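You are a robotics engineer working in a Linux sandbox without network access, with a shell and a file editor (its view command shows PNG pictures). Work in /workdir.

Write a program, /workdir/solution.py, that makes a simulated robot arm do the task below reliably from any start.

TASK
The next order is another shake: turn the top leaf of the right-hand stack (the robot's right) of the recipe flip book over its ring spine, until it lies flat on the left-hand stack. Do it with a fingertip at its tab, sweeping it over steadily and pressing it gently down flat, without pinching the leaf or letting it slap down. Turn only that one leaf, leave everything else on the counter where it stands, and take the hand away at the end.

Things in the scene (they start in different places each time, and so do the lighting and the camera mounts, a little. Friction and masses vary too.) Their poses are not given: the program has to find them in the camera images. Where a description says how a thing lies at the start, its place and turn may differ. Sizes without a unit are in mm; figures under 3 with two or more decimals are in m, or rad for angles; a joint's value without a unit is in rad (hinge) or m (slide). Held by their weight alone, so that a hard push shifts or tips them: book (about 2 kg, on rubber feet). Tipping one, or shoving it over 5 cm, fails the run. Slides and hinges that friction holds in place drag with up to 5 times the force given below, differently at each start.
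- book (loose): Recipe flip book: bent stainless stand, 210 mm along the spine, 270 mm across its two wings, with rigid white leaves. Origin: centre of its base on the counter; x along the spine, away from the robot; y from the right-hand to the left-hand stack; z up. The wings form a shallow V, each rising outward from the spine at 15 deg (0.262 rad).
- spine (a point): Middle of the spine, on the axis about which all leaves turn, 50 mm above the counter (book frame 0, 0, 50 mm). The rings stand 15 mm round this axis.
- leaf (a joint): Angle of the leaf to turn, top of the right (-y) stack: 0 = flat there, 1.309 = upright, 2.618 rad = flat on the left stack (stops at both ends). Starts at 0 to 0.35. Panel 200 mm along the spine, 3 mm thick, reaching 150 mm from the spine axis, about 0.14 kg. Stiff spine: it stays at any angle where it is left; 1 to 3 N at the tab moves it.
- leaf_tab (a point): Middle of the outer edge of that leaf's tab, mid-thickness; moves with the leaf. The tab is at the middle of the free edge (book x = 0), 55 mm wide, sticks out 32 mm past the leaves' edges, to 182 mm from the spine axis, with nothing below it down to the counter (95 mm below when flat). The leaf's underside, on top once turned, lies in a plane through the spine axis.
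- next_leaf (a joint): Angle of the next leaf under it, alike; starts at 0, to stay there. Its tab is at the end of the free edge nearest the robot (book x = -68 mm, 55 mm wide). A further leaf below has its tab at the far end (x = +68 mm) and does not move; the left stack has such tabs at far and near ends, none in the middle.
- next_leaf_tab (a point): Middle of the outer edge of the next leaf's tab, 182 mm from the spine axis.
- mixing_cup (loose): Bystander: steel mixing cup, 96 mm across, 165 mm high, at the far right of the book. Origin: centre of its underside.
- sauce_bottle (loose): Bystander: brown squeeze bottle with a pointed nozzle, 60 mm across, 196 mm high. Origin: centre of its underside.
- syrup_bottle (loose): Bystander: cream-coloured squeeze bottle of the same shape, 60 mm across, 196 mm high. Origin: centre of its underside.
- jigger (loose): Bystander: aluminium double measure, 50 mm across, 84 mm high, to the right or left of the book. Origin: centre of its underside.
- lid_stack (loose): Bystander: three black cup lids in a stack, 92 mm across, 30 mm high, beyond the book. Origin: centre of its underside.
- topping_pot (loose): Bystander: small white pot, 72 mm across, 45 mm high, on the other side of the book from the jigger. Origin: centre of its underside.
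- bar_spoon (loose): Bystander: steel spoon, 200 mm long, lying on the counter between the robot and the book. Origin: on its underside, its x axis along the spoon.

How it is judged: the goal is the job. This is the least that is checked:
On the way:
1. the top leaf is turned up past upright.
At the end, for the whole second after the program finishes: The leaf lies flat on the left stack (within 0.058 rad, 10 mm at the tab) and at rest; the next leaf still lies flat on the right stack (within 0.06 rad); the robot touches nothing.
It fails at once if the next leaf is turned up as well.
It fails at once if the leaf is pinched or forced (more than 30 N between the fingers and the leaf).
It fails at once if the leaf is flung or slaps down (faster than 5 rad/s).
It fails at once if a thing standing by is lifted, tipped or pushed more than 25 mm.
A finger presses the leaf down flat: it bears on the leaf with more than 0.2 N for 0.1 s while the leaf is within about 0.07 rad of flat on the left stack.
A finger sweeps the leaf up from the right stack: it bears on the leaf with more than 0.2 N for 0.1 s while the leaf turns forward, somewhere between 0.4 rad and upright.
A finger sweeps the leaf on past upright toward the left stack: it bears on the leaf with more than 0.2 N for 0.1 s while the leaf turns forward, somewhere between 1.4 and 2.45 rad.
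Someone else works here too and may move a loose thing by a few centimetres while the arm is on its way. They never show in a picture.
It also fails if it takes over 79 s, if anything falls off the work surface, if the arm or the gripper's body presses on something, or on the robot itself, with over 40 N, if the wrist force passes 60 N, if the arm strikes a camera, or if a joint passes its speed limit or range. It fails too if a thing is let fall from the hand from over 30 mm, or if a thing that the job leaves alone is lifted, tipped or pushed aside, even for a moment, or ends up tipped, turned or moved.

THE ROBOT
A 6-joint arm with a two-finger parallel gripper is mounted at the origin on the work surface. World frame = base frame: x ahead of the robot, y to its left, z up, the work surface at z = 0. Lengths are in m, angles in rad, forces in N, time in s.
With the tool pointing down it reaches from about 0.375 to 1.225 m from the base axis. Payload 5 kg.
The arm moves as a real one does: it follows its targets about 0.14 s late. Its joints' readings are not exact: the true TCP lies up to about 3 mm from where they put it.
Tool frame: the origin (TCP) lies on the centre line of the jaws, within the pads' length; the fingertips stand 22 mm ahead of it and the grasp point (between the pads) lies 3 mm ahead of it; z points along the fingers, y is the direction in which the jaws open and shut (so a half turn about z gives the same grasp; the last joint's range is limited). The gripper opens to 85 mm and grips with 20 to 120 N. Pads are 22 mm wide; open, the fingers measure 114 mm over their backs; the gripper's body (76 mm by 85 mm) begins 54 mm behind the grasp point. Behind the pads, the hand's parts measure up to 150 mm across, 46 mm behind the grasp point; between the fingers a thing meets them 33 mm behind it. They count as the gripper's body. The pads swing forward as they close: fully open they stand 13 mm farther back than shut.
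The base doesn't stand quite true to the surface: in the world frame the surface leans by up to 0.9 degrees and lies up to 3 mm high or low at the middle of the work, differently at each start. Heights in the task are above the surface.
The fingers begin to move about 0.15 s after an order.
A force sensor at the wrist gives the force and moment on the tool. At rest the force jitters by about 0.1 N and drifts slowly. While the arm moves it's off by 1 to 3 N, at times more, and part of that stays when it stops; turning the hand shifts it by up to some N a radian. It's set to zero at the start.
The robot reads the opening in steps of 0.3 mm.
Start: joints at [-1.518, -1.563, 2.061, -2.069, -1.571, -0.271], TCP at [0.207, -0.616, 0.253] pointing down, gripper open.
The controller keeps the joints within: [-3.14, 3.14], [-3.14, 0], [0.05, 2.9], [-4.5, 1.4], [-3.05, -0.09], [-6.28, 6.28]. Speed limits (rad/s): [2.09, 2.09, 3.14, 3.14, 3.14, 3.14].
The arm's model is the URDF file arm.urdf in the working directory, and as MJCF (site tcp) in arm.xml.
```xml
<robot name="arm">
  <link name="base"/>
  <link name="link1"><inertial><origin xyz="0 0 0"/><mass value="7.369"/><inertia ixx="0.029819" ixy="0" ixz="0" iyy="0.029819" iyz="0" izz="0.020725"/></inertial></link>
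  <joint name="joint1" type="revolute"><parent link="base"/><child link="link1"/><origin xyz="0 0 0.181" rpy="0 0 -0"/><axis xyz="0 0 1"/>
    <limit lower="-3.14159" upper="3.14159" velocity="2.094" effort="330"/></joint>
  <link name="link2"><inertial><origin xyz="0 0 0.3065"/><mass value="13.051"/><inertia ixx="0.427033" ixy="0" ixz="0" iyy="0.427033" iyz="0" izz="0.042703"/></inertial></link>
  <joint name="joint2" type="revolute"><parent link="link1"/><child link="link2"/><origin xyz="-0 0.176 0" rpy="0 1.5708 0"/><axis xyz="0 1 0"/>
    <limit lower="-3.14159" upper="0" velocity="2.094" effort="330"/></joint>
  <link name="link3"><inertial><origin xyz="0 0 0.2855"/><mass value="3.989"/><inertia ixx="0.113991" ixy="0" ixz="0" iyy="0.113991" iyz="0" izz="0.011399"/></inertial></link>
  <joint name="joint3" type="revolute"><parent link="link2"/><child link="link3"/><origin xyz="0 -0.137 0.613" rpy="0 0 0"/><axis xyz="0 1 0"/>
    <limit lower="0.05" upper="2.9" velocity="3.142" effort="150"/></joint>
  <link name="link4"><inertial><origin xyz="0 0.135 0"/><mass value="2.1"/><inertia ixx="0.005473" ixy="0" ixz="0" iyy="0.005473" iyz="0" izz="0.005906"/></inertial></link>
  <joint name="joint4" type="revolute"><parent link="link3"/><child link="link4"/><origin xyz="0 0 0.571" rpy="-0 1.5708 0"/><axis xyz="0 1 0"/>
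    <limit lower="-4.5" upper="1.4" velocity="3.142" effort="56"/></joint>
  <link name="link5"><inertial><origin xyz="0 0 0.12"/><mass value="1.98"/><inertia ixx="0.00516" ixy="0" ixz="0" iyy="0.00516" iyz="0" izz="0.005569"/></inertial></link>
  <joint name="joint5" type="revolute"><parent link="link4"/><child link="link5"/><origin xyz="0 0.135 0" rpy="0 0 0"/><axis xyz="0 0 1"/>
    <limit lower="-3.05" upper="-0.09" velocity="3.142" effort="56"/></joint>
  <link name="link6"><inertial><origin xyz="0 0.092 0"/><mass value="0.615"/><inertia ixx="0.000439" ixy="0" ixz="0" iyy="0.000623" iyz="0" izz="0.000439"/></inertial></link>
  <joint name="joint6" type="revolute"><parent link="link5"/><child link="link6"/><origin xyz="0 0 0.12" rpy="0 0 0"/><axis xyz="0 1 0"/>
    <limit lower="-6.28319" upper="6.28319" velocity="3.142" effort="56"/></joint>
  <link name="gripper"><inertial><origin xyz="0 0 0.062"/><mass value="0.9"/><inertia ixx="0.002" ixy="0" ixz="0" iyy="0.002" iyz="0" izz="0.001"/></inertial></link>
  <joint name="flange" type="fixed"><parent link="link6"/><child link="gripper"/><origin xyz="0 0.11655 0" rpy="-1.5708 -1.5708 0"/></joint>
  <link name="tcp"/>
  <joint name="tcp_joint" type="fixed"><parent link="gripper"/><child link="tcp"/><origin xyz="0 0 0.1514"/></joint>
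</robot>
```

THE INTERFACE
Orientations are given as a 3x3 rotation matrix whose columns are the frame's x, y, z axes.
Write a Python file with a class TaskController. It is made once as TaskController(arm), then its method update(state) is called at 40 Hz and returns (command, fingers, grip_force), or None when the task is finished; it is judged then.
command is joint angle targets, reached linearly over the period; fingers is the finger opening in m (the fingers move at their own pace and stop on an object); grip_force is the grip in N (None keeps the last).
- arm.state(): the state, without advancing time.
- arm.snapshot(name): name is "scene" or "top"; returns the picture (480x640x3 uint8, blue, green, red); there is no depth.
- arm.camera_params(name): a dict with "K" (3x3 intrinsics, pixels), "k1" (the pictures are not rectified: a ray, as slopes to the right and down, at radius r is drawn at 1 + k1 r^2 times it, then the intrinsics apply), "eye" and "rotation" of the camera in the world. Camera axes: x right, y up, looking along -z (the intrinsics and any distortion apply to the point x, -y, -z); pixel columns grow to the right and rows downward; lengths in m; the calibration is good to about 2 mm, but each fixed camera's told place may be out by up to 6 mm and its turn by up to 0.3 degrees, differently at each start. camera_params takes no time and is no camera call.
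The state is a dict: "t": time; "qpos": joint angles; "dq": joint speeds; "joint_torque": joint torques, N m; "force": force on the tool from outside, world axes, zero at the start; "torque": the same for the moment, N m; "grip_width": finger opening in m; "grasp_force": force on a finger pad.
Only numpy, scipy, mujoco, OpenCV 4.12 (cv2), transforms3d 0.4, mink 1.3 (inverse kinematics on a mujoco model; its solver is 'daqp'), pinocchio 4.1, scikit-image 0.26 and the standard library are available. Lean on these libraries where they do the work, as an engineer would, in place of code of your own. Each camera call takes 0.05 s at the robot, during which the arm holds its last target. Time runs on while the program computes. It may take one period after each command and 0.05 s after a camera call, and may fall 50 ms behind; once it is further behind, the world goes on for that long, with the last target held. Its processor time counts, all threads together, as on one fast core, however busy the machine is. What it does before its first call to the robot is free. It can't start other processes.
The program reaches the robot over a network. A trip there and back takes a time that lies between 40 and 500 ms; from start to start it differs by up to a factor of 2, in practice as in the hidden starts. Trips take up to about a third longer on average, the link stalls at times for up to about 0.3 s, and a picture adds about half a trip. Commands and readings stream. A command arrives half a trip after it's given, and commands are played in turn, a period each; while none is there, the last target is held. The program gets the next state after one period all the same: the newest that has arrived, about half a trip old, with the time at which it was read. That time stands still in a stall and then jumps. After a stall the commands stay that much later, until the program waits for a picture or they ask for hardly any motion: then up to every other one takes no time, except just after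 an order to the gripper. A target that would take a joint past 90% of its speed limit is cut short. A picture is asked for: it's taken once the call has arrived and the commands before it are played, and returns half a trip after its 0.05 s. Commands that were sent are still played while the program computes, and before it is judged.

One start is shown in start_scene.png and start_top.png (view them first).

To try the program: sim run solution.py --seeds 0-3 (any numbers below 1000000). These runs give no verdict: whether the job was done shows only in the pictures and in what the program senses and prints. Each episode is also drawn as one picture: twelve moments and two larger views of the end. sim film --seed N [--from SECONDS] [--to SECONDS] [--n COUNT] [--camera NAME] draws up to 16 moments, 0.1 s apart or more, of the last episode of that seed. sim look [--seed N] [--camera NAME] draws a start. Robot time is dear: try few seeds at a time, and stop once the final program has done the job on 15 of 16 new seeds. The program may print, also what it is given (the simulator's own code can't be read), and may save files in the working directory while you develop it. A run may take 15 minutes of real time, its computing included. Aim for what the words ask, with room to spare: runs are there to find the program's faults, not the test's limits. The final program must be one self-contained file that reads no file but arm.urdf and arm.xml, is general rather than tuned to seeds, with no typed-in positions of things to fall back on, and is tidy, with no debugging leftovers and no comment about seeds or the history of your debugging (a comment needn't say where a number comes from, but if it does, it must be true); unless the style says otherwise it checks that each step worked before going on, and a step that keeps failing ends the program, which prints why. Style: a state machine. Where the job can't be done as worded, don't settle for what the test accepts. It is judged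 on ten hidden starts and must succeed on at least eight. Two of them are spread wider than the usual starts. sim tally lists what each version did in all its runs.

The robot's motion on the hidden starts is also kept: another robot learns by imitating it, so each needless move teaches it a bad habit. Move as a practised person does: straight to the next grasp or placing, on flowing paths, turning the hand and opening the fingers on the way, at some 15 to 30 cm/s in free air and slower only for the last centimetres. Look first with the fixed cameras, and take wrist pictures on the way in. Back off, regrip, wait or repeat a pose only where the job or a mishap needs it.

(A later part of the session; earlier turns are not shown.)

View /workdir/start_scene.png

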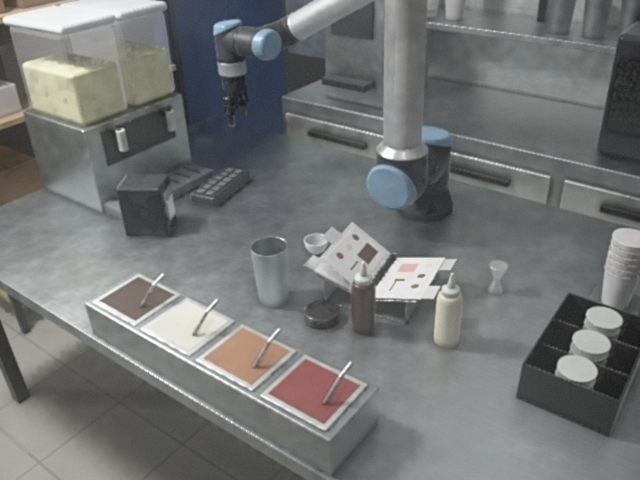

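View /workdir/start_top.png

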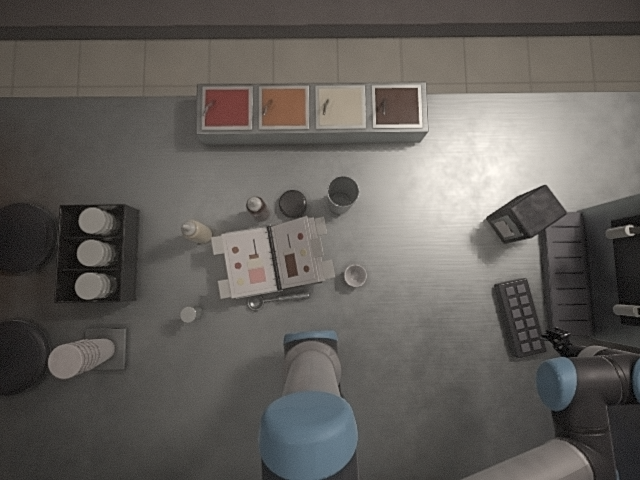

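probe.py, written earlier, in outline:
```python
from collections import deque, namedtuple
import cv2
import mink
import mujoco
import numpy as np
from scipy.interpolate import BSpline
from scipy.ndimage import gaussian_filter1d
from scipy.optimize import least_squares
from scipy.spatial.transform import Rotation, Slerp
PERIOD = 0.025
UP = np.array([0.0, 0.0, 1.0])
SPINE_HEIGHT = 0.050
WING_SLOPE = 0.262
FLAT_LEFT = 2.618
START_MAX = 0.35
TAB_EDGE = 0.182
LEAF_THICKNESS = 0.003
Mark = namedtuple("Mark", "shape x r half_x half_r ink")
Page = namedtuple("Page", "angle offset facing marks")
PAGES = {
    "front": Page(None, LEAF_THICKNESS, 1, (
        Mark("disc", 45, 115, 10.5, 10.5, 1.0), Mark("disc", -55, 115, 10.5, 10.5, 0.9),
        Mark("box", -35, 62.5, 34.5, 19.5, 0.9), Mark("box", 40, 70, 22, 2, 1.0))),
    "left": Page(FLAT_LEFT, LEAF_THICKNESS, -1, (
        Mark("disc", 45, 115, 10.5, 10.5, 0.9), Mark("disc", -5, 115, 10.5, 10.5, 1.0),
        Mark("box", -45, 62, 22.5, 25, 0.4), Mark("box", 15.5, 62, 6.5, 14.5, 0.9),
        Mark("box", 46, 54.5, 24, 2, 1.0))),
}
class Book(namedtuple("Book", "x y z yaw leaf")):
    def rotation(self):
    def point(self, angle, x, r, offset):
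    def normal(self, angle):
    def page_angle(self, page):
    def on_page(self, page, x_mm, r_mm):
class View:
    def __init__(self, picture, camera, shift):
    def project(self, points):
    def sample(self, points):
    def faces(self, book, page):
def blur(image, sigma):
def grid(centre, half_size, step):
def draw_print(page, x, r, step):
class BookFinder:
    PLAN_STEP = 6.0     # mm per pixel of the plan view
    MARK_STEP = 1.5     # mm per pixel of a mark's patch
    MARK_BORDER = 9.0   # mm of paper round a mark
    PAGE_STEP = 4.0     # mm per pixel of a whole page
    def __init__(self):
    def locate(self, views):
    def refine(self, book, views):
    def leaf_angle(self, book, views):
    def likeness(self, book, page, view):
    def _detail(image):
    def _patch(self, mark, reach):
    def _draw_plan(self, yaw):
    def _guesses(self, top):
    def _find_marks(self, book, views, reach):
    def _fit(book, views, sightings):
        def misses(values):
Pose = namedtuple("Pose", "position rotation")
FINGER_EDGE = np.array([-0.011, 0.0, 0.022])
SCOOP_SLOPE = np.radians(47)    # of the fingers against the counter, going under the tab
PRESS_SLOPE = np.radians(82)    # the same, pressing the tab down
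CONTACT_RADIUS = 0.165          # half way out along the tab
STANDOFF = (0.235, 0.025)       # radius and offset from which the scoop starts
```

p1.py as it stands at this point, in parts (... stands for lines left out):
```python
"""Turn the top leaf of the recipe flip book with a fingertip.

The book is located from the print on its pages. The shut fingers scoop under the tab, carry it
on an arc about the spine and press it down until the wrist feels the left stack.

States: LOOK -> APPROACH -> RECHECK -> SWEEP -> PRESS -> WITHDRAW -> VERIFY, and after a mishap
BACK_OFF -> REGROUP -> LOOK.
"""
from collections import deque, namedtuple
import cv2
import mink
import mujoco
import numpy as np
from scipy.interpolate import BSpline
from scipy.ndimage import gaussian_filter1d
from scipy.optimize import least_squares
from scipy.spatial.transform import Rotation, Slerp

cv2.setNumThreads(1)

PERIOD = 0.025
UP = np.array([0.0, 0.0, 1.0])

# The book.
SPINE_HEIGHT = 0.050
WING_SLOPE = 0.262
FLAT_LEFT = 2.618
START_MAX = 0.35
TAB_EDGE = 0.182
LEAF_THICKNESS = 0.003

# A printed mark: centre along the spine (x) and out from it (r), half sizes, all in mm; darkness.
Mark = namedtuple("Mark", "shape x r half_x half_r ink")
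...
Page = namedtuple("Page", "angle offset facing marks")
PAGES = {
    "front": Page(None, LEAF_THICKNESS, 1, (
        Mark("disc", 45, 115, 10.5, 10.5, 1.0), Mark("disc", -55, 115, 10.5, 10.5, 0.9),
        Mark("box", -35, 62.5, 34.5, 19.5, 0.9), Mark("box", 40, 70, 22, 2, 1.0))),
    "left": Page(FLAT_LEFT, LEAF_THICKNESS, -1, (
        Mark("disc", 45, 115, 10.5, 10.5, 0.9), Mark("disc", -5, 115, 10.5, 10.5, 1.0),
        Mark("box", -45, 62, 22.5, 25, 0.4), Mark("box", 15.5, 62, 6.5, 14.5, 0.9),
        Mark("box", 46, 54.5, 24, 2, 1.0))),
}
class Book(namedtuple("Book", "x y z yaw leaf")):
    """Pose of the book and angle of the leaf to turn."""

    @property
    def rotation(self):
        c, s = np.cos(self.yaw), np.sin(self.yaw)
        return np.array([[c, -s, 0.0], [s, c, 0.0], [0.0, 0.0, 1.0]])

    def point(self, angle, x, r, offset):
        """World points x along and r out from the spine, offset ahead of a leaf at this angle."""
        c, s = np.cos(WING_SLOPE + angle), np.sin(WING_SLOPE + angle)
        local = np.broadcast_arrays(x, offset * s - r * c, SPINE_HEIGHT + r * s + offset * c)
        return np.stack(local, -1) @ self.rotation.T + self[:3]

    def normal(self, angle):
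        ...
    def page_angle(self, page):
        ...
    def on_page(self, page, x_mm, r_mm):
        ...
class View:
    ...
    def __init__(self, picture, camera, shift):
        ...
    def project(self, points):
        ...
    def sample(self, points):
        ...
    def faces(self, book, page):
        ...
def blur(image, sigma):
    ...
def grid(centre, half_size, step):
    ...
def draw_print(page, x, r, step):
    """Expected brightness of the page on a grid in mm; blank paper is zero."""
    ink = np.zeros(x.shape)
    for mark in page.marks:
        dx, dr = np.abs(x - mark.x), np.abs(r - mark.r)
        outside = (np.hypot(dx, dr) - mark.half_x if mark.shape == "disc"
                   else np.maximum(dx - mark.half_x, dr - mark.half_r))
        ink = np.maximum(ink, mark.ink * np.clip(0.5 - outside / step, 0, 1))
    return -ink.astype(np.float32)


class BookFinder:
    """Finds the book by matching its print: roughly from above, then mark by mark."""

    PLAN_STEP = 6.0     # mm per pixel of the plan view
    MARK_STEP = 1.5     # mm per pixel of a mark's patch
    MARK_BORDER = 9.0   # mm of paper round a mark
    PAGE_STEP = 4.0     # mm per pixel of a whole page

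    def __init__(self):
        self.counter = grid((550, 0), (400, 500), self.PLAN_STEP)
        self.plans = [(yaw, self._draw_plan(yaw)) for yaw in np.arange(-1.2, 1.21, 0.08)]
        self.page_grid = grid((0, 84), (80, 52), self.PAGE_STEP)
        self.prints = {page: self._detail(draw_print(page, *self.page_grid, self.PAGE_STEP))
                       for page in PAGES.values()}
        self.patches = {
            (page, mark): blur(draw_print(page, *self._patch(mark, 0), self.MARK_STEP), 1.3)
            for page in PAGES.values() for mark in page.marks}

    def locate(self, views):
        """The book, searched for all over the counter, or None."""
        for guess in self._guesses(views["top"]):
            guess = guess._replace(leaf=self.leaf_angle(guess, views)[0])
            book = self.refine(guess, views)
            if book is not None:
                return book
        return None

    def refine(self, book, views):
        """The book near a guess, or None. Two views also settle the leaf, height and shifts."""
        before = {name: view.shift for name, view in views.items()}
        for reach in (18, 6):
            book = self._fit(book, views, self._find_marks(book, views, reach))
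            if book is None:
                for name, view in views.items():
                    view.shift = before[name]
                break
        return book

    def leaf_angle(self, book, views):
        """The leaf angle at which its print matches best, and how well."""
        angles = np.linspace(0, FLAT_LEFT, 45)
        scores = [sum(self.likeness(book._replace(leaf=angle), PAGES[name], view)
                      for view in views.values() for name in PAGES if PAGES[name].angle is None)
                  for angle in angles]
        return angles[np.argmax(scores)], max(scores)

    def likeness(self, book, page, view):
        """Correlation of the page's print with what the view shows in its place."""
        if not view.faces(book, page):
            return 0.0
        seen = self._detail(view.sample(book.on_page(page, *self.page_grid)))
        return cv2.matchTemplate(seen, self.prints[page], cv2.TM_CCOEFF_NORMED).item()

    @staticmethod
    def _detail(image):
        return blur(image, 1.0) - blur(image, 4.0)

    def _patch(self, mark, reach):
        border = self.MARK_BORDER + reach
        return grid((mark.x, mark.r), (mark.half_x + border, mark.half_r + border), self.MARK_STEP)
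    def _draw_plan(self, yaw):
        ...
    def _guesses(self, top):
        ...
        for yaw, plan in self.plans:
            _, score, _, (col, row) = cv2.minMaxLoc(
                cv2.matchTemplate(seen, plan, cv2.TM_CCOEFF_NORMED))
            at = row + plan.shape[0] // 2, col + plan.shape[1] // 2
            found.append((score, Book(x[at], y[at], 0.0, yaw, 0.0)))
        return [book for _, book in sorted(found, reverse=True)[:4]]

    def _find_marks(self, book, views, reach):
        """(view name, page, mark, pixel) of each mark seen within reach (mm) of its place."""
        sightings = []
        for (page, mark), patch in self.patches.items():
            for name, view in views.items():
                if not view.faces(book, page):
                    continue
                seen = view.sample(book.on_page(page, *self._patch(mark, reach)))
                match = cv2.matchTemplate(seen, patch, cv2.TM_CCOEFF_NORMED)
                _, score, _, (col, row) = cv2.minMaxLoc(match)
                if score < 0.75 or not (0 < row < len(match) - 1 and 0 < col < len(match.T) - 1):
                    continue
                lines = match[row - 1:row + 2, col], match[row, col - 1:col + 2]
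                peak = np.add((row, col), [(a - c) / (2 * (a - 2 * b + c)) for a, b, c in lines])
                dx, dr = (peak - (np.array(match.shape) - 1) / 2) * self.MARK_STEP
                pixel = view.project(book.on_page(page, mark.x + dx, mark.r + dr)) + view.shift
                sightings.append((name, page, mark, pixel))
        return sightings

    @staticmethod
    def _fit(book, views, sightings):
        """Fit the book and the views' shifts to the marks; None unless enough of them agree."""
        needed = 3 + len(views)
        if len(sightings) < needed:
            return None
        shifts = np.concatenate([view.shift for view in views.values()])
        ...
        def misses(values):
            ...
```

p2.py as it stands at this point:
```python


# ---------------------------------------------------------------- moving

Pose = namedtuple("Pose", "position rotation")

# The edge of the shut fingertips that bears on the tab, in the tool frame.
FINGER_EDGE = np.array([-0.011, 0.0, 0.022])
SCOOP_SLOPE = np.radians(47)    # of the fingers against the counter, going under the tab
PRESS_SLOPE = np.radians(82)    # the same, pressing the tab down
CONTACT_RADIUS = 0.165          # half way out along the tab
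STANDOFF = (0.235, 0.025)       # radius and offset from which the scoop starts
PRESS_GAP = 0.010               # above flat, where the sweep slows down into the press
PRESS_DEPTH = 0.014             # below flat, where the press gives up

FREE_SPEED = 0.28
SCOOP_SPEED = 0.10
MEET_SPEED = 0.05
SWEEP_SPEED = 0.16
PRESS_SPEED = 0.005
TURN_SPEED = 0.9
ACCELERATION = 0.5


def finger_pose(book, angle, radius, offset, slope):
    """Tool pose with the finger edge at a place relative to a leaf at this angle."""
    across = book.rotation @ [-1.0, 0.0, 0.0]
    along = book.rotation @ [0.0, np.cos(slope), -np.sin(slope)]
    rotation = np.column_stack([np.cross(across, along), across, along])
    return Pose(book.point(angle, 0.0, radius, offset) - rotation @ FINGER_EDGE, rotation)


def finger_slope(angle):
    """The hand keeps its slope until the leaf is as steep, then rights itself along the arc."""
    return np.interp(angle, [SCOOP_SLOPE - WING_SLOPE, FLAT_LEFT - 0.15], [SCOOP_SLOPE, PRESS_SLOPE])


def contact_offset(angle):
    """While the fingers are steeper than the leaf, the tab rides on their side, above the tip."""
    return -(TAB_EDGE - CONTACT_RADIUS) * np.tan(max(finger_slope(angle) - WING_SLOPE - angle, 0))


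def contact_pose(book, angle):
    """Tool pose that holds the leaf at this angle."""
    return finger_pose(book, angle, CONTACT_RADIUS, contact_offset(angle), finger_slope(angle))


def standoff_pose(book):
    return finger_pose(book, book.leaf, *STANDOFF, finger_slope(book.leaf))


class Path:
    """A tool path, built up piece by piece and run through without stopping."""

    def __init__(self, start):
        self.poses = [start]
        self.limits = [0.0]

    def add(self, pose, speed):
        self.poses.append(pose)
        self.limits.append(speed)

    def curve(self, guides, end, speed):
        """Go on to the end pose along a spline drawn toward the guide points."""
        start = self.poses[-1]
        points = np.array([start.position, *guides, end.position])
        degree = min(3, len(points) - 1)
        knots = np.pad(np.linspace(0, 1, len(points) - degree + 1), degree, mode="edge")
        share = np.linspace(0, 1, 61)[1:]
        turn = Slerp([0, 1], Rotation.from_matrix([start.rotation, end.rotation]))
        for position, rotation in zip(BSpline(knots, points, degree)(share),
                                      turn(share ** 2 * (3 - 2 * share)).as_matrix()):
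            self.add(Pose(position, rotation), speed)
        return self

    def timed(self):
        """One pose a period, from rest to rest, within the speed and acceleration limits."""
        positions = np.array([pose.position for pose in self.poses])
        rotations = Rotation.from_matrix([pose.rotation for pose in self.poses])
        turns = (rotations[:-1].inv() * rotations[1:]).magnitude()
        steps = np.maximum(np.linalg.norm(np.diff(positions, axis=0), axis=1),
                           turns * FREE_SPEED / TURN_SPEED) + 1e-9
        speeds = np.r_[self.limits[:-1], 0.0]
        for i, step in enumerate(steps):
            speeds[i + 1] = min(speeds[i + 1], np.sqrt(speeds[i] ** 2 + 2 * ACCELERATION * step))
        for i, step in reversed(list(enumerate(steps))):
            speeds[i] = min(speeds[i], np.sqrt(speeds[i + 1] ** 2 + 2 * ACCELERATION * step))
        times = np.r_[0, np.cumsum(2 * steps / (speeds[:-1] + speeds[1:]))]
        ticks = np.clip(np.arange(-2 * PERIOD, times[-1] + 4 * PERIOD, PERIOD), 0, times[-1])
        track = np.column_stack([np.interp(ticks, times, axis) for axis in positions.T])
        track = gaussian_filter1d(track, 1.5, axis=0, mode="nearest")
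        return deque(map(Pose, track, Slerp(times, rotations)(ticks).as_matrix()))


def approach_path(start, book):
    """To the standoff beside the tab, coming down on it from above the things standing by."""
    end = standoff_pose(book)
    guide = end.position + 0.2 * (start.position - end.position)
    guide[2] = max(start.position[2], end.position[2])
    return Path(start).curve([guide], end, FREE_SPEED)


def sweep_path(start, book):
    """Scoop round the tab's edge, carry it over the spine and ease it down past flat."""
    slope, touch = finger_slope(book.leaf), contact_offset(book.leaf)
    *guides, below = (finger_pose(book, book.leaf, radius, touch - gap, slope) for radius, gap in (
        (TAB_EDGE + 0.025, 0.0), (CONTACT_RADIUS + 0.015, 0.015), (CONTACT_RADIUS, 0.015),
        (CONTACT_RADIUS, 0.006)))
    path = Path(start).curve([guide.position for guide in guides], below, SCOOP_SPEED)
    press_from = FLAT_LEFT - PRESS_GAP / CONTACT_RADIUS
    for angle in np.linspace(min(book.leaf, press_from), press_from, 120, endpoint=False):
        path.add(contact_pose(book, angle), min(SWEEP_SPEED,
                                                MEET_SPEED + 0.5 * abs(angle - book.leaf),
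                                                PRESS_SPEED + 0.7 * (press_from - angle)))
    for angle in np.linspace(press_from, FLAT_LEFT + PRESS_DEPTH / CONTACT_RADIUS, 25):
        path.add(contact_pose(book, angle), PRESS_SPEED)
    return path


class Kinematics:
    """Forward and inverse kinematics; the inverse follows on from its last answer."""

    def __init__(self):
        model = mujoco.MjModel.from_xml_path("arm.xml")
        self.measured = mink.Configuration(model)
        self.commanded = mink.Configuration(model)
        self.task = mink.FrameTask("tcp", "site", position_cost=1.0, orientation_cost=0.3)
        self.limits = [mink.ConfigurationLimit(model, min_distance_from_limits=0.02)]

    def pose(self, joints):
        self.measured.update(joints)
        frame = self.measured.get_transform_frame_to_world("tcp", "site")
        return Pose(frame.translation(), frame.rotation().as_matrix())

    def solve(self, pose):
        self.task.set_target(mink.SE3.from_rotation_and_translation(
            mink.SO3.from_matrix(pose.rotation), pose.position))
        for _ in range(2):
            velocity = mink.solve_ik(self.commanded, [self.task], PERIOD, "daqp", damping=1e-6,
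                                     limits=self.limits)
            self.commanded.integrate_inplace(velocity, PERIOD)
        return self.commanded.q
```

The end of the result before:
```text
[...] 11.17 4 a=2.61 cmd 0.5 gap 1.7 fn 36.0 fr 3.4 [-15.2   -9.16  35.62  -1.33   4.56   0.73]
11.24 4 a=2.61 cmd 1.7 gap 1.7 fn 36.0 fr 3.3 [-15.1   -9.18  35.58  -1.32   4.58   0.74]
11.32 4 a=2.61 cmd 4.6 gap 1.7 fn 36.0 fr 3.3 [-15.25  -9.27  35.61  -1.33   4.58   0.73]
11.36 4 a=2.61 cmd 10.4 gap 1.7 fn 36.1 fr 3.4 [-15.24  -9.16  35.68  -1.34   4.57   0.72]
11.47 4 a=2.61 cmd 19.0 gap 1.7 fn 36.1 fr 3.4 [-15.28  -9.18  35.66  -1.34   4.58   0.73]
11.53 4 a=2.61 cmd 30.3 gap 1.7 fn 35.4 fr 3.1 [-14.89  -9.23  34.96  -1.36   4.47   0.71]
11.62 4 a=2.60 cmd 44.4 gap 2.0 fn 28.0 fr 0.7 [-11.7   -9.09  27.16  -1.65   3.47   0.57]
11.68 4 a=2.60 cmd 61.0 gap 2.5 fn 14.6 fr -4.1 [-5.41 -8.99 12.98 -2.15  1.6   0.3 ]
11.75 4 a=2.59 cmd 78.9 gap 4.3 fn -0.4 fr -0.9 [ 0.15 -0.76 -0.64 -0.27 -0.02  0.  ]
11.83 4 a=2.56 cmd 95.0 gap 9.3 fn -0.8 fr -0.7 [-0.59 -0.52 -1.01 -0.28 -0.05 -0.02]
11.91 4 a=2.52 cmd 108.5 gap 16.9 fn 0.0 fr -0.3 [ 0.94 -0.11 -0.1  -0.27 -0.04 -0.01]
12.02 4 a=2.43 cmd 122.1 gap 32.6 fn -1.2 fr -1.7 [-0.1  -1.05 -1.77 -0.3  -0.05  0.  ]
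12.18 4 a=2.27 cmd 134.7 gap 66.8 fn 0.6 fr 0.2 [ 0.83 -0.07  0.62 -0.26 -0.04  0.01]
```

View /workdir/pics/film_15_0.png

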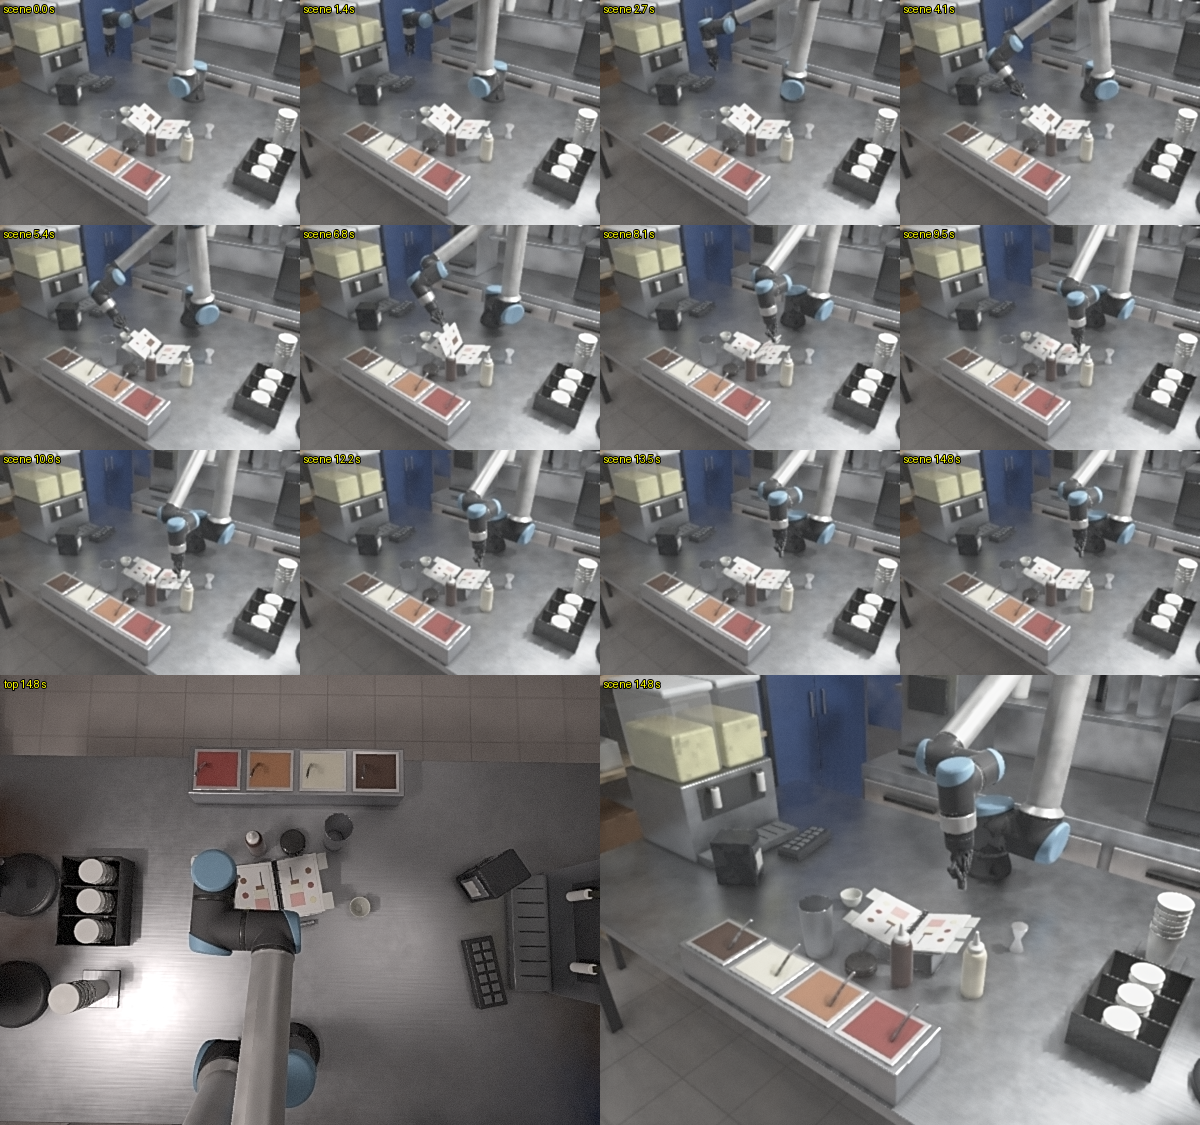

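```bash
cd /workdir; cat > bk.py <<'E'
import pickle,glob
from probe import *
X,R=np.meshgrid(np.arange(.12,-.12,-.0004),np.arange(-.02,.2,.0004),indexing='ij')
rows=[]
for f in sorted(glob.glob('data/r_*.pkl')):
    d=pickle.load(open(f,'rb')); b=Book(*d['b']); o=[]
    for n,a in(('top',0),('top',FLAT_LEFT),('scene',FLAT_LEFT)):
        im,c=d['pics'][2,n]; v=View(im,c,d['sh'][n])
        a=cv2.remap(im,(v.project(b.point(a,X,R,0))+v.shift).astype('f4'),None,cv2.INTER_CUBIC)
        for k in range(0,600,50): a[k,::4]=(255,0,0)
        for k in range(0,550,50): a[::4,k]=(255,0,0)
        o.append(a)
    rows.append(np.hstack(o))
cv2.imwrite('t.png',np.vstack(rows))
E
python bk.py
```

View /workdir/t.png

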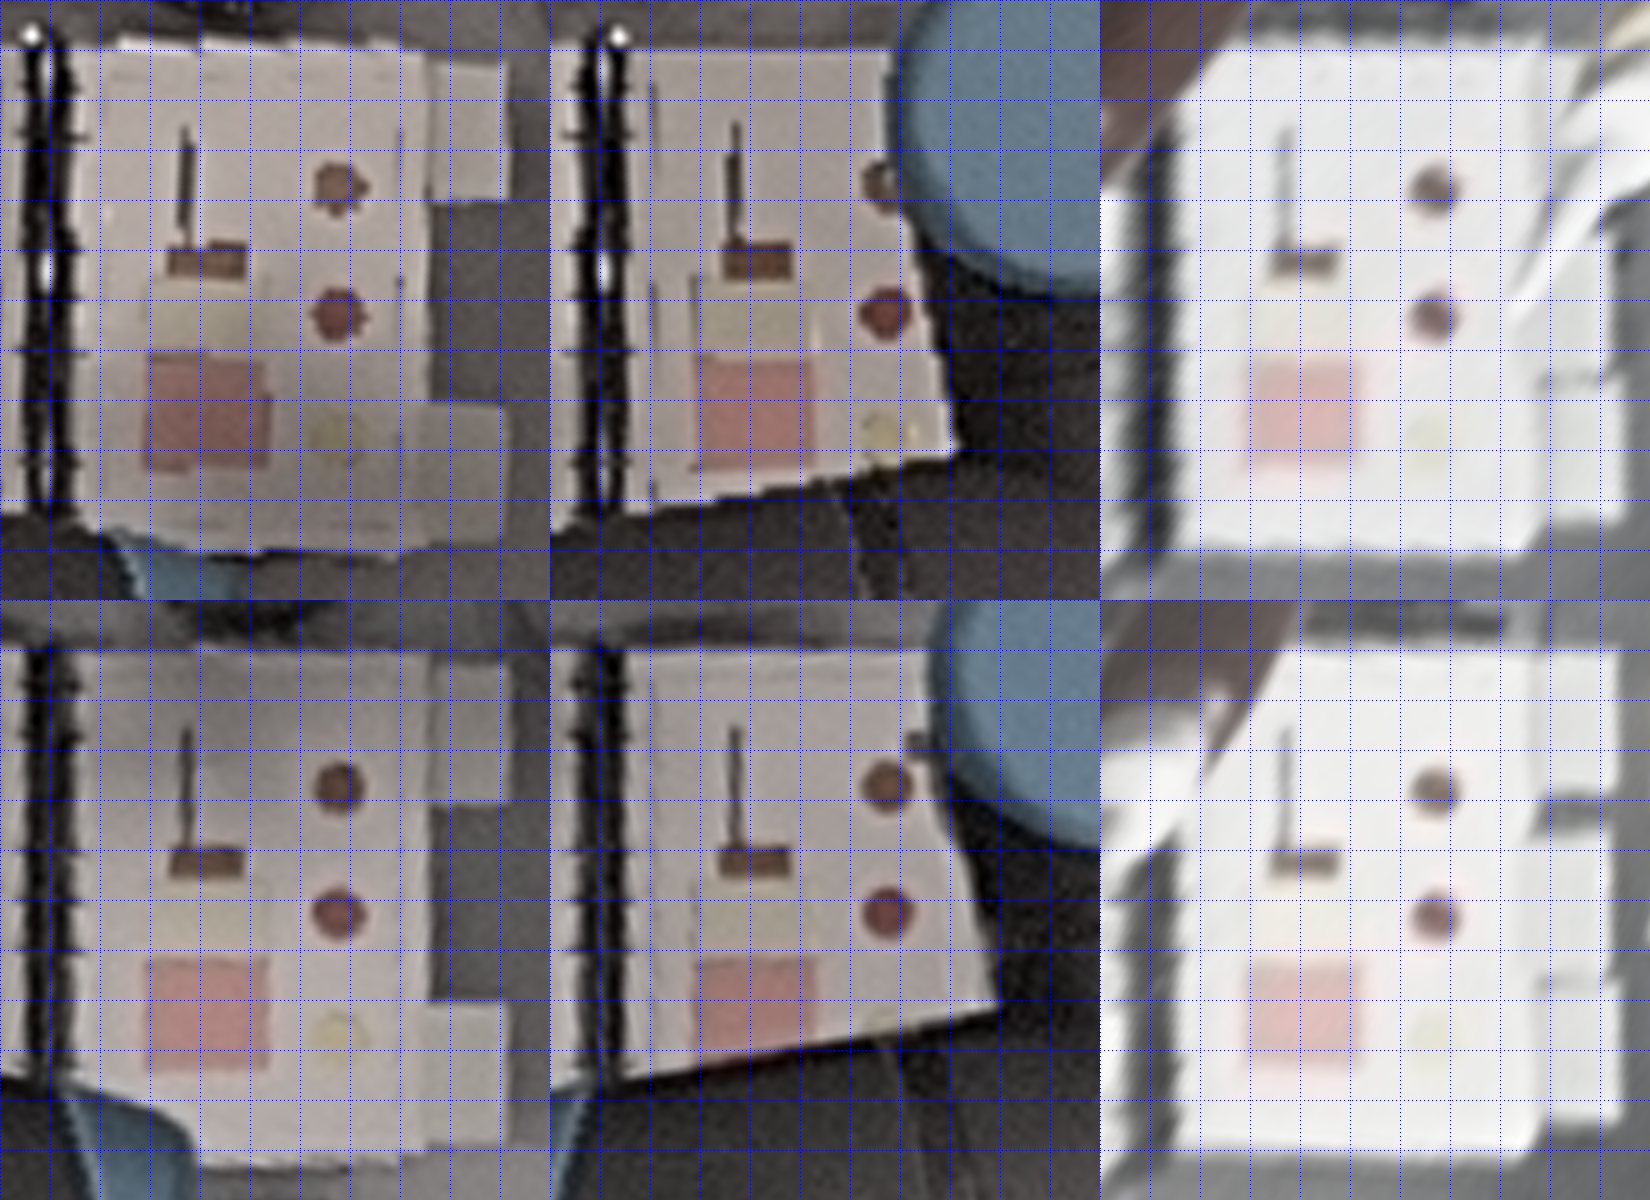

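```bash
cd /workdir; python - <<'E'
a=open('p1.py').read(); b=open('p2.py').read()
def rep(s,x,y):
    assert s.count(x)==1,x
    return s.replace(x,y)
def between(s,x,y,new):
    i=s.index(x); j=s.index(y,i); return s[:i]+new+s[j:]
a=between(a,'The book is located','"""\nfrom','''The book is located from the print on its pages. The shut fingers scoop under the tab and carry it
on an arc about the spine to just above the left stack. A picture gauges the gap that is left, and
the fingertip closes it until the wrist feels the stack.

States: LOOK -> APPROACH -> RECHECK -> SWEEP -> GAUGE -> PRESS -> WITHDRAW -> VERIFY,
and after a mishap REGROUP -> LOOK.
''')
a=between(a,'PAGES = {','\n\n# ------','''BROWN_SHAKE = (Mark("disc", 45, 115, 10.5, 10.5, 1.0), Mark("disc", -55, 115, 10.5, 10.5, 0.9),
               Mark("box", -35, 62.5, 34.5, 19.5, 0.9), Mark("box", 40, 70, 22, 2, 1.0))
PINK_SHAKE = (Mark("disc", 45, 115, 10.5, 10.5, 0.9), Mark("disc", -5, 115, 10.5, 10.5, 1.0),
              Mark("box", -45, 62, 22.5, 25, 0.4), Mark("box", 15.5, 62, 6.5, 14.5, 0.9),
              Mark("box", 46, 54.5, 24, 2, 1.0))
LEAF_FRONT = Page(None, LEAF_THICKNESS, 1, BROWN_SHAKE)
LEAF_BACK = Page(None, 0.0, -1, PINK_SHAKE)
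LEFT_PAGE = Page(FLAT_LEFT, LEAF_THICKNESS, -1, PINK_SHAKE)
NEXT_PAGE = Page(0.0, 0.0, 1, PINK_SHAKE)
PAGES = (LEAF_FRONT, LEAF_BACK, LEFT_PAGE, NEXT_PAGE)
''')
a=rep(a,'FLAT_LEFT = 2.618','UPRIGHT = 1.309\nFLAT_LEFT = 2.618')
a=a.replace('PAGES.values()','PAGES')
a=rep(a,'''    def point(self''','''    @property
    def open_pages(self):
        """The pages that the leaf does not cover."""
        return (LEAF_FRONT, LEAF_BACK, LEFT_PAGE if self.leaf < UPRIGHT else NEXT_PAGE)

    def point(self''')
a=rep(a,'''            guess = guess._replace(leaf=self.leaf_angle(guess, views)[0])
            book = self.refine(guess, views)''','''            book = self.refine(guess._replace(leaf=self._leaf_angle(guess, views)), views)''')
a=rep(a,'''            book = self._fit(book, views, self._find_marks(book, views, reach))
''','''            book = self._fit(book, views, [
                (name, page, mark, pixel) for name, view in views.items() for page in book.open_pages
                for mark, pixel in self.find_marks(book, page, view, reach).items()])
''')
a=between(a,'    def leaf_angle','        """Correlation','''    def find_marks(self, book, page, view, reach):
        """The pixel of each of the page's marks that is seen within reach (mm) of its place."""
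        pixels = {}
        for mark in page.marks if view.faces(book, page) else ():
            seen = view.sample(book.on_page(page, *self._patch(mark, reach)))
            match = cv2.matchTemplate(seen, self.patches[page, mark], cv2.TM_CCOEFF_NORMED)
            _, score, _, (col, row) = cv2.minMaxLoc(match)
            if score < 0.75 or not (0 < row < len(match) - 1 and 0 < col < len(match.T) - 1):
                continue
            lines = match[row - 1:row + 2, col], match[row, col - 1:col + 2]
            peak = np.add((row, col), [(a - c) / (2 * (a - 2 * b + c)) for a, b, c in lines])
            dx, dr = (peak - (np.array(match.shape) - 1) / 2) * self.MARK_STEP
            pixels[mark] = view.project(book.on_page(page, mark.x + dx, mark.r + dr)) + view.shift
        return pixels

    def angles_short_of_flat(self, book, view, left_pixels):
        """How far the nearly turned leaf has yet to go, by each disc seen on its back.

        The left page bears the same print, so measuring from where its discs were seen earlier
        (left_pixels) cancels the errors of the camera and the counter.
        """
        flat = book._replace(leaf=FLAT_LEFT)
        raised = book._replace(leaf=FLAT_LEFT - 0.05)
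        angles = []
        for mark, pixel in self.find_marks(raised, LEAF_BACK, view, 21).items():
            if mark.shape != "disc" or mark not in left_pixels:
                continue
            on_stack, on_flat, on_raised = (
                view.project(pose.on_page(page, mark.x, mark.r))
                for pose, page in ((book, LEFT_PAGE), (flat, LEAF_BACK), (raised, LEAF_BACK)))
            rate = (on_raised - on_flat) / (flat.leaf - raised.leaf)
            moved = (pixel - on_flat) - (left_pixels[mark] - on_stack)
            angle = moved @ rate / (rate @ rate)
            if np.linalg.norm(moved - angle * rate) < 1.0:
                angles.append(angle)
        return angles

    def _leaf_angle(self, book, views):
        """The rough angle of the leaf: by its front if that shows, else by its back."""
        trials = [book._replace(leaf=angle) for angle in np.linspace(0, FLAT_LEFT, 45)]
        scores = [sum(self._likeness(trial, LEAF_FRONT, view) ** 3 for view in views.values())
                  for trial in trials]
        if max(scores) < 0.5:
            scores = [self._likeness(trial, LEAF_BACK, views["top"]) for trial in trials]
        return trials[np.argmax(scores)].leaf

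    def _likeness(self, book, page, view):
''')
a=between(a,'    def _find_marks','    @staticmethod\n    def _fit','')

b=between(b,'STANDOFF =','\n\ndef finger_pose','''SWEEP_END = FLAT_LEFT - 0.075   # clear of the stack whatever the error in its height
WITHDRAWAL = 0.14

FREE_SPEED = 0.28
SCOOP_SPEED = 0.11
MEET_SPEED = 0.05
SWEEP_SPEED = 0.17
LOWER_SPEED = 0.02
TURN_SPEED = 0.9
ACCELERATION = 0.5
''')
b=between(b,'def standoff_pose','\n\nclass Path','''def standoff_pose(book):
    """Where the scoop starts: beyond and above the tab, or behind it if the leaf is well up."""
    radius = np.interp(book.leaf, [UPRIGHT, 2.2], [0.235, 0.19])
    offset = np.interp(book.leaf, [0.4, 1.0], [0.025, -0.04])
    return finger_pose(book, book.leaf, radius, offset, finger_slope(book.leaf))


def finger_angle(book, pose):
    """The angle of a leaf whose underside passes through the finger edge."""
    edge = pose.position + pose.rotation @ FINGER_EDGE
    _, y, z = (edge - book.point(0, 0, 0, 0)) @ book.rotation
    return np.arctan2(z, -y) - WING_SLOPE
''')
b=rep(b,'np.linspace(0, 1, 61)','np.linspace(0, 1, 151)')
b=between(b,'def sweep_path','\n\nclass Kin','''def sweep_path(start, book):
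    """Scoop round the tab's edge, carry it over the spine and ease off above the left stack."""
    slope, touch = finger_slope(book.leaf), contact_offset(book.leaf)
    *guides, below = (finger_pose(book, book.leaf, radius, touch - gap, slope) for radius, gap in (
        (TAB_EDGE + 0.025, 0.005), (CONTACT_RADIUS + 0.015, 0.015), (CONTACT_RADIUS, 0.015),
        (CONTACT_RADIUS, 0.006 if book.leaf < UPRIGHT else 0.013)))
    standoff = standoff_pose(book)
    if np.linalg.norm(standoff.position - start.position) > 0.005:
        guides.insert(0, standoff)
    path = Path(start).curve([guide.position for guide in guides], below, SCOOP_SPEED)
    for angle in np.linspace(min(book.leaf, SWEEP_END), SWEEP_END, 160):
        speed = min(SWEEP_SPEED, MEET_SPEED + 0.5 * abs(angle - book.leaf),
                    0.005 + 0.8 * (SWEEP_END - angle))
        path.add(contact_pose(book, angle), speed)
    return path


def press_path(start, book, creep_from, creep_to, creep_speed):
    """On along the arc, creeping over the angles at which the leaf may meet the stack."""
    path = Path(start)
    if creep_from > SWEEP_END:
        for angle in np.linspace(SWEEP_END, creep_from, 21)[1:-1]:
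            path.add(contact_pose(book, angle), LOWER_SPEED)
    for angle in np.linspace(max(creep_from, SWEEP_END), creep_to, 30):
        path.add(contact_pose(book, angle), creep_speed)
    return path


def withdraw_path(start):
    """Straight back along the fingers."""
    end = Pose(start.position - WITHDRAWAL * start.rotation[:, 2], start.rotation)
    return Path(start).curve([], end, FREE_SPEED)


def regroup_path(start, book):
    """Clear of the leaf and over to the right of the book, where the arm hides none of it."""
    guides = [start.position - WITHDRAWAL * start.rotation[:, 2]]
    if finger_angle(book, start) > UPRIGHT:
        guides.append(book.point(UPRIGHT + 0.2, 0.0, 0.33, 0.0))
    return Path(start).curve(guides, finger_pose(book, 0.45, 0.29, 0.0, SCOOP_SLOPE), FREE_SPEED)
''')
c='''

# ---------------------------------------------------------------- the job

MAX_SETBACKS = 3
TIME_LIMIT = 72.0
OVERLOAD = 20.0         # N, more than turning the leaf can take
PRESS_FORCE = 2.0       # N over the spine's drag that tells the leaf has met the stack
PRESS_OVERRUN = 0.0005  # m pressed on while that news travels; the contact takes about 15 N/mm
FLAT_TOLERANCE = 0.025  # rad
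NO_LEAF = -0.015        # a gauged angle below this is that of the bare left page
SETTLE_PERIODS = 6      # for the arm to catch up with its target before the gap is gauged


class TaskController:
    """Each state is a method, run once a period, that returns the next state (None to finish)."""

    def __init__(self, arm):
        self.arm = arm
        self.finder = BookFinder()
        self.kinematics = Kinematics()
        self.step = self.look
        self.reading = None
        self.target = None          # the pose last commanded
        self.plan = deque()         # the poses still to command
        self.sent = deque(maxlen=60)
        self.shifts = {"top": np.zeros(2), "scene": np.zeros(2)}
        self.book = None
        self.left_pixels = {}       # the left page's marks in the scene camera
        self.delays = []            # from a command to its reading, measured in the sweep
        self.drags = []             # force on the leaf late in the sweep
        self.pushes = deque(maxlen=3)
        self.setbacks = 0

    def update(self, state):
        self.reading = state
        if self.target is None:
            self.kinematics.commanded.update(state["qpos"])
            self.target = self.kinematics.pose(state["qpos"])
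        if state["t"] > TIME_LIMIT:
            print("Giving up: out of time.")
            return None
        self.step = self.step()
        if self.step is None:
            return None
        if self.plan:
            self.target = self.plan.popleft()
        return self.kinematics.solve(self.target), 0.0, 20.0

    # States

    def look(self):
        if not self.locate_book(self.view("top")):
            return self.setback("the book is not to be seen", self.look)
        self.plan = approach_path(self.target, self.book).timed()
        return self.approach

    def approach(self):
        if self.overloaded():
            return self.start_over("the hand met something on its way")
        return self.approach if self.plan else self.recheck

    def recheck(self):
        """Look once more before going in, as the book may have been moved meanwhile."""
        reached = self.kinematics.pose(self.kinematics.commanded.q)
        if np.linalg.norm(reached.position - self.target.position) > 0.002:
            print("Giving up: the tab is out of reach.")
            return None
        top = self.view("top")
        if not self.book_in_place(top):
            print("The book has been moved.")
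            if not self.locate_book(top):
                return self.start_over("the book is lost from sight")
        self.delays, self.drags = [], []
        self.plan = sweep_path(self.target, self.book).timed()
        self.plan.extend([self.plan[-1]] * SETTLE_PERIODS)
        return self.sweep

    def sweep(self):
        if self.overloaded():
            return self.start_over("the leaf resists")
        pose = self.kinematics.pose(self.reading["qpos"])
        angle = finger_angle(self.book, pose)
        if angle > UPRIGHT:
            age = np.argmin(np.linalg.norm(np.array(self.sent) - pose.position, axis=1))
            self.delays.append((age + 1) * PERIOD)
        if angle > SWEEP_END - 0.3:
            self.drags.append(self.push())
        return self.sweep if self.plan or not self.drags else self.gauge

    def gauge(self):
        """See that the leaf has come over, and how far it still is from the stack."""
        gaps = self.finder.angles_short_of_flat(self.book, self.view("scene"), self.left_pixels)
        if gaps and max(gaps) < NO_LEAF:
            return self.start_over("the leaf did not come over")
        flat = SWEEP_END + min(gaps) if gaps else FLAT_LEFT
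        doubt = (0.06, 0.018, 0.009)[len(gaps)]
        creep_speed = PRESS_OVERRUN / max(np.median(self.delays), 0.25)
        self.plan = press_path(self.target, self.book, flat - doubt, flat + 0.05,
                               creep_speed).timed()
        self.pushes.clear()
        return self.press

    def press(self):
        self.pushes.append(self.push() - np.median(self.drags))
        if sum(push > PRESS_FORCE for push in self.pushes) >= 2:
            self.plan = withdraw_path(self.target).timed()
            return self.withdraw
        return self.press if self.plan else self.start_over("the finger did not feel the stack")

    def withdraw(self):
        return self.withdraw if self.plan else self.verify

    def verify(self):
        scene = self.view("scene")
        gaps = self.finder.angles_short_of_flat(self.book, scene, self.left_pixels)
        if gaps and min(gaps) > FLAT_TOLERANCE:
            return self.start_over("the leaf does not lie flat")
        if len(self.finder.find_marks(self.book, NEXT_PAGE, scene, 9)) < 2:
            print("The leaf is pressed down, but the next leaf is not seen lying flat.")
        elif not gaps:
            print("The leaf was felt to meet the left stack, but the picture cannot confirm it.")
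        else:
            print("Done: the leaf lies flat on the left stack, the next leaf on the right.")
        return None

    def regroup(self):
        return self.regroup if self.plan else self.look

    # Helpers

    def setback(self, reason, next_step):
        self.setbacks += 1
        if self.setbacks >= MAX_SETBACKS:
            print(f"Giving up: {reason}.")
            return None
        print(f"Trying again: {reason}.")
        return next_step

    def start_over(self, reason):
        self.plan = regroup_path(self.target, self.book).timed()
        return self.setback(reason, self.regroup)

    def view(self, name):
        return View(self.arm.snapshot(name), self.arm.camera_params(name), self.shifts[name])

    def locate_book(self, top):
        """Find the book from this top view and a new scene picture; False if that fails."""
        views = {"top": top, "scene": self.view("scene")}
        book = self.finder.locate(views)
        if book is None:
            return False
        self.shifts = {name: view.shift for name, view in views.items()}
        if LEFT_PAGE in book.open_pages:
            self.left_pixels = self.finder.find_marks(book, LEFT_PAGE, views["scene"], 6)
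        elif self.book is None or not book.stands_like(self.book):
            self.left_pixels = {}
        self.book = book
        return True

    def book_in_place(self, top):
        book = self.finder.refine(self.book, {"top": top})
        return book is not None and book.stands_like(self.book)

    def push(self):
        """Force of the finger toward the left stack."""
        return -self.reading["force"] @ self.book.normal(FLAT_LEFT)

    def overloaded(self):
        return np.linalg.norm(self.reading["force"]) > OVERLOAD
'''
c=rep(c,"        return self.kinematics.solve","        self.sent.appendleft(self.target.position)\n        return self.kinematics.solve")
a=rep(a,'''    def point(self''','''    def stands_like(self, other):
        return (np.hypot(self.x - other.x, self.y - other.y) < 0.002
                and abs(self.yaw - other.yaw) < 0.015)

    def point(self''')
a=rep(a,'UP = np.array([0.0, 0.0, 1.0])\n','')
open('solution.py','w').write(a+b+c)
E
cat > devtail.py <<'E'

import pickle
_TC=TaskController
class TaskController(_TC):
    def __init__(s,arm):
        super().__init__(arm); s.log=[]; s.pics=[]; s.g=[]
        f=s.finder.angles_short_of_flat
        def w(*a):
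            r=f(*a); s.g.append(np.round(np.array(r)*165,1)); return r
        s.finder.angles_short_of_flat=w
    def view(s,n):
        im,c=s.arm.snapshot(n),s.arm.camera_params(n); s.pics.append((s.step.__name__,n,im,c)); return View(im,c,s.shifts[n])
    def locate_book(s,t):
        r=super().locate_book(t); print('book',r and np.round(s.book,3),np.round(list(s.shifts.values()),1).ravel()); return r
    def update(s,st):
        name=s.step.__name__; r=super().update(st); s.log.append((name,st))
        if r is None:
            b=s.book; k='%d'%(s.pics[0][3]['eye'][0]*1e7)
            pickle.dump(dict(log=s.log,pics=s.pics,b=b and tuple(b),sh=s.shifts),open('data/s_%s.pkl'%k,'wb'))
            N=np.array([l[0] for l in s.log]); F=np.array([l[1]['force'] for l in s.log]); M=np.linalg.norm(F,axis=1)
            A=np.array([finger_angle(b,s.kinematics.pose(l[1]['qpos'])) for l in s.log]); P=-F@b.normal(FLAT_LEFT)
            i=np.where(N=='press')[0][-1]
            print(k,'gauge',*s.g,'felt %.1f drag %.1f delay %.2f press %.1fs | max appr %.1f sweep %.1f pre %.1f press %.1f'%((A[i-2]-SWEEP_END)*165,np.median(s.drags),np.median(s.delays),(N=='press').sum()/40,M[N=='approach'].max(),M[N=='sweep'].max(),(P[N=='press'][:-12]).max(initial=0)-np.median(s.drags),M[N=='withdraw'].max()))
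        return r
E
cat solution.py devtail.py > dev.py; sim run dev.py --seeds 0-5
```

```text
seed 0: stopped at 0.00 s: the program stopped with an error, or used up its computing time (0.0 s)
  peaks (forces smoothed over 0.04 s; joint_speed as a share of its limit): {'wrist_N': 0.0, 'joint_speed': 0.0}
  printed:
    Traceback (most recent call last):
      File "/workdir/dev.py", line 639, in __init__
        super().__init__(arm); s.log=[]; s.pics=[]; s.g=[]
        ~~~~~~~~~~~~~~~~^^^^^
      File "/workdir/dev.py", line 482, in __init__
        self.finder = BookFinder()
                      ~~~~~~~~~~^^
      File "/workdir/dev.py", line 146, in __init__
        self.plans = [(yaw, self._draw_plan(yaw)) for yaw in np.arange(-1.2, 1.21, 0.08)]
                            ~~~~~~~~~~~~~~~^^^^^
      File "/workdir/dev.py", line 240, in _draw_plan
        plan = draw_print(PAGES["left"], x, y / np.cos(WING_SLOPE), self.PLAN_STEP)
                          ~~~~~^^^^^^^^
    TypeError: tuple indices must be integers or slices, not str
seed 1: stopped at 0.00 s: the program stopped with an error, or used up its computing time (0.0 s)
  peaks (forces smoothed over 0.04 s; joint_speed as a share of its limit): {'wrist_N': 0.0, 'joint_speed': 0.0}
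  printed:
    Traceback (most recent call last):
      File "/workdir/dev.py", line 639, in __init__
        super().__init__(arm); s.log=[]; s.pics=[]; s.g=[]
        ~~~~~~~~~~~~~~~~^^^^^
      File "/workdir/dev.py", line 482, in __init__
        self.finder = BookFinder()
                      ~~~~~~~~~~^^
      File "/workdir/dev.py", line 146, in __init__
        self.plans = [(yaw, self._draw_plan(yaw)) for yaw in np.arange(-1.2, 1.21, 0.08)]
                            ~~~~~~~~~~~~~~~^^^^^
      File "/workdir/dev.py", line 240, in _draw_plan
        plan = draw_print(PAGES["left"], x, y / np.cos(WING_SLOPE), self.PLAN_STEP)
                          ~~~~~^^^^^^^^
    TypeError: tuple indices must be integers or slices, not str
seed 2: stopped at 0.00 s: the program stopped with an error, or used up its computing time (0.0 s)
  peaks (forces smoothed over 0.04 s; joint_speed as a share of its limit): {'wrist_N': 0.0, 'joint_speed': 0.0}
  printed:
    Traceback (most recent call last):
      File "/workdir/dev.py", line 639, in __init__
        super().__init__(arm); s.log=[]; s.pics=[]; s.g=[]
        ~~~~~~~~~~~~~~~~^^^^^
      File "/workdir/dev.py", line 482, in __init__
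        self.finder = BookFinder()
                      ~~~~~~~~~~^^
      File "/workdir/dev.py", line 146, in __init__
        self.plans = [(yaw, self._draw_plan(yaw)) for yaw in np.arange(-1.2, 1.21, 0.08)]
                            ~~~~~~~~~~~~~~~^^^^^
      File "/workdir/dev.py", line 240, in _draw_plan
        plan = draw_print(PAGES["left"], x, y / np.cos(WING_SLOPE), self.PLAN_STEP)
                          ~~~~~^^^^^^^^
    TypeError: tuple indices must be integers or slices, not str
seed 3: stopped at 0.00 s: the program stopped with an error, or used up its computing time (0.0 s)
  peaks (forces smoothed over 0.04 s; joint_speed as a share of its limit): {'wrist_N': 0.0, 'joint_speed': 0.0}
  printed:
    Traceback (most recent call last):
      File "/workdir/dev.py", line 639, in __init__
        super().__init__(arm); s.log=[]; s.pics=[]; s.g=[]
        ~~~~~~~~~~~~~~~~^^^^^
      File "/workdir/dev.py", line 482, in __init__
        self.finder = BookFinder()
                      ~~~~~~~~~~^^
      File "/workdir/dev.py", line 146, in __init__
        self.plans = [(yaw, self._draw_plan(yaw)) for yaw in np.arange(-1.2, 1.21, 0.08)]
                            ~~~~~~~~~~~~~~~^^^^^
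      File "/workdir/dev.py", line 240, in _draw_plan
        plan = draw_print(PAGES["left"], x, y / np.cos(WING_SLOPE), self.PLAN_STEP)
                          ~~~~~^^^^^^^^
    TypeError: tuple indices must be integers or slices, not str
seed 4: stopped at 0.00 s: the program stopped with an error, or used up its computing time (0.0 s)
  peaks (forces smoothed over 0.04 s; joint_speed as a share of its limit): {'wrist_N': 0.0, 'joint_speed': 0.0}
  printed:
    Traceback (most recent call last):
      File "/workdir/dev.py", line 639, in __init__
        super().__init__(arm); s.log=[]; s.pics=[]; s.g=[]
        ~~~~~~~~~~~~~~~~^^^^^
      File "/workdir/dev.py", line 482, in __init__
        self.finder = BookFinder()
                      ~~~~~~~~~~^^
      File "/workdir/dev.py", line 146, in __init__
        self.plans = [(yaw, self._draw_plan(yaw)) for yaw in np.arange(-1.2, 1.21, 0.08)]
                            ~~~~~~~~~~~~~~~^^^^^
      File "/workdir/dev.py", line 240, in _draw_plan
        plan = draw_print(PAGES["left"], x, y / np.cos(WING_SLOPE), self.PLAN_STEP)
                          ~~~~~^^^^^^^^
    TypeError: tuple indices must be integers or slices, not str
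seed 5: stopped at 0.00 s: the program stopped with an error, or used up its computing time (0.0 s)
  peaks (forces smoothed over 0.04 s; joint_speed as a share of its limit): {'wrist_N': 0.0, 'joint_speed': 0.0}
  printed:
    Traceback (most recent call last):
      File "/workdir/dev.py", line 639, in __init__
        super().__init__(arm); s.log=[]; s.pics=[]; s.g=[]
        ~~~~~~~~~~~~~~~~^^^^^
      File "/workdir/dev.py", line 482, in __init__
        self.finder = BookFinder()
                      ~~~~~~~~~~^^
      File "/workdir/dev.py", line 146, in __init__
        self.plans = [(yaw, self._draw_plan(yaw)) for yaw in np.arange(-1.2, 1.21, 0.08)]
                            ~~~~~~~~~~~~~~~^^^^^
      File "/workdir/dev.py", line 240, in _draw_plan
        plan = draw_print(PAGES["left"], x, y / np.cos(WING_SLOPE), self.PLAN_STEP)
                          ~~~~~^^^^^^^^
    TypeError: tuple indices must be integers or slices, not str
6 run
```

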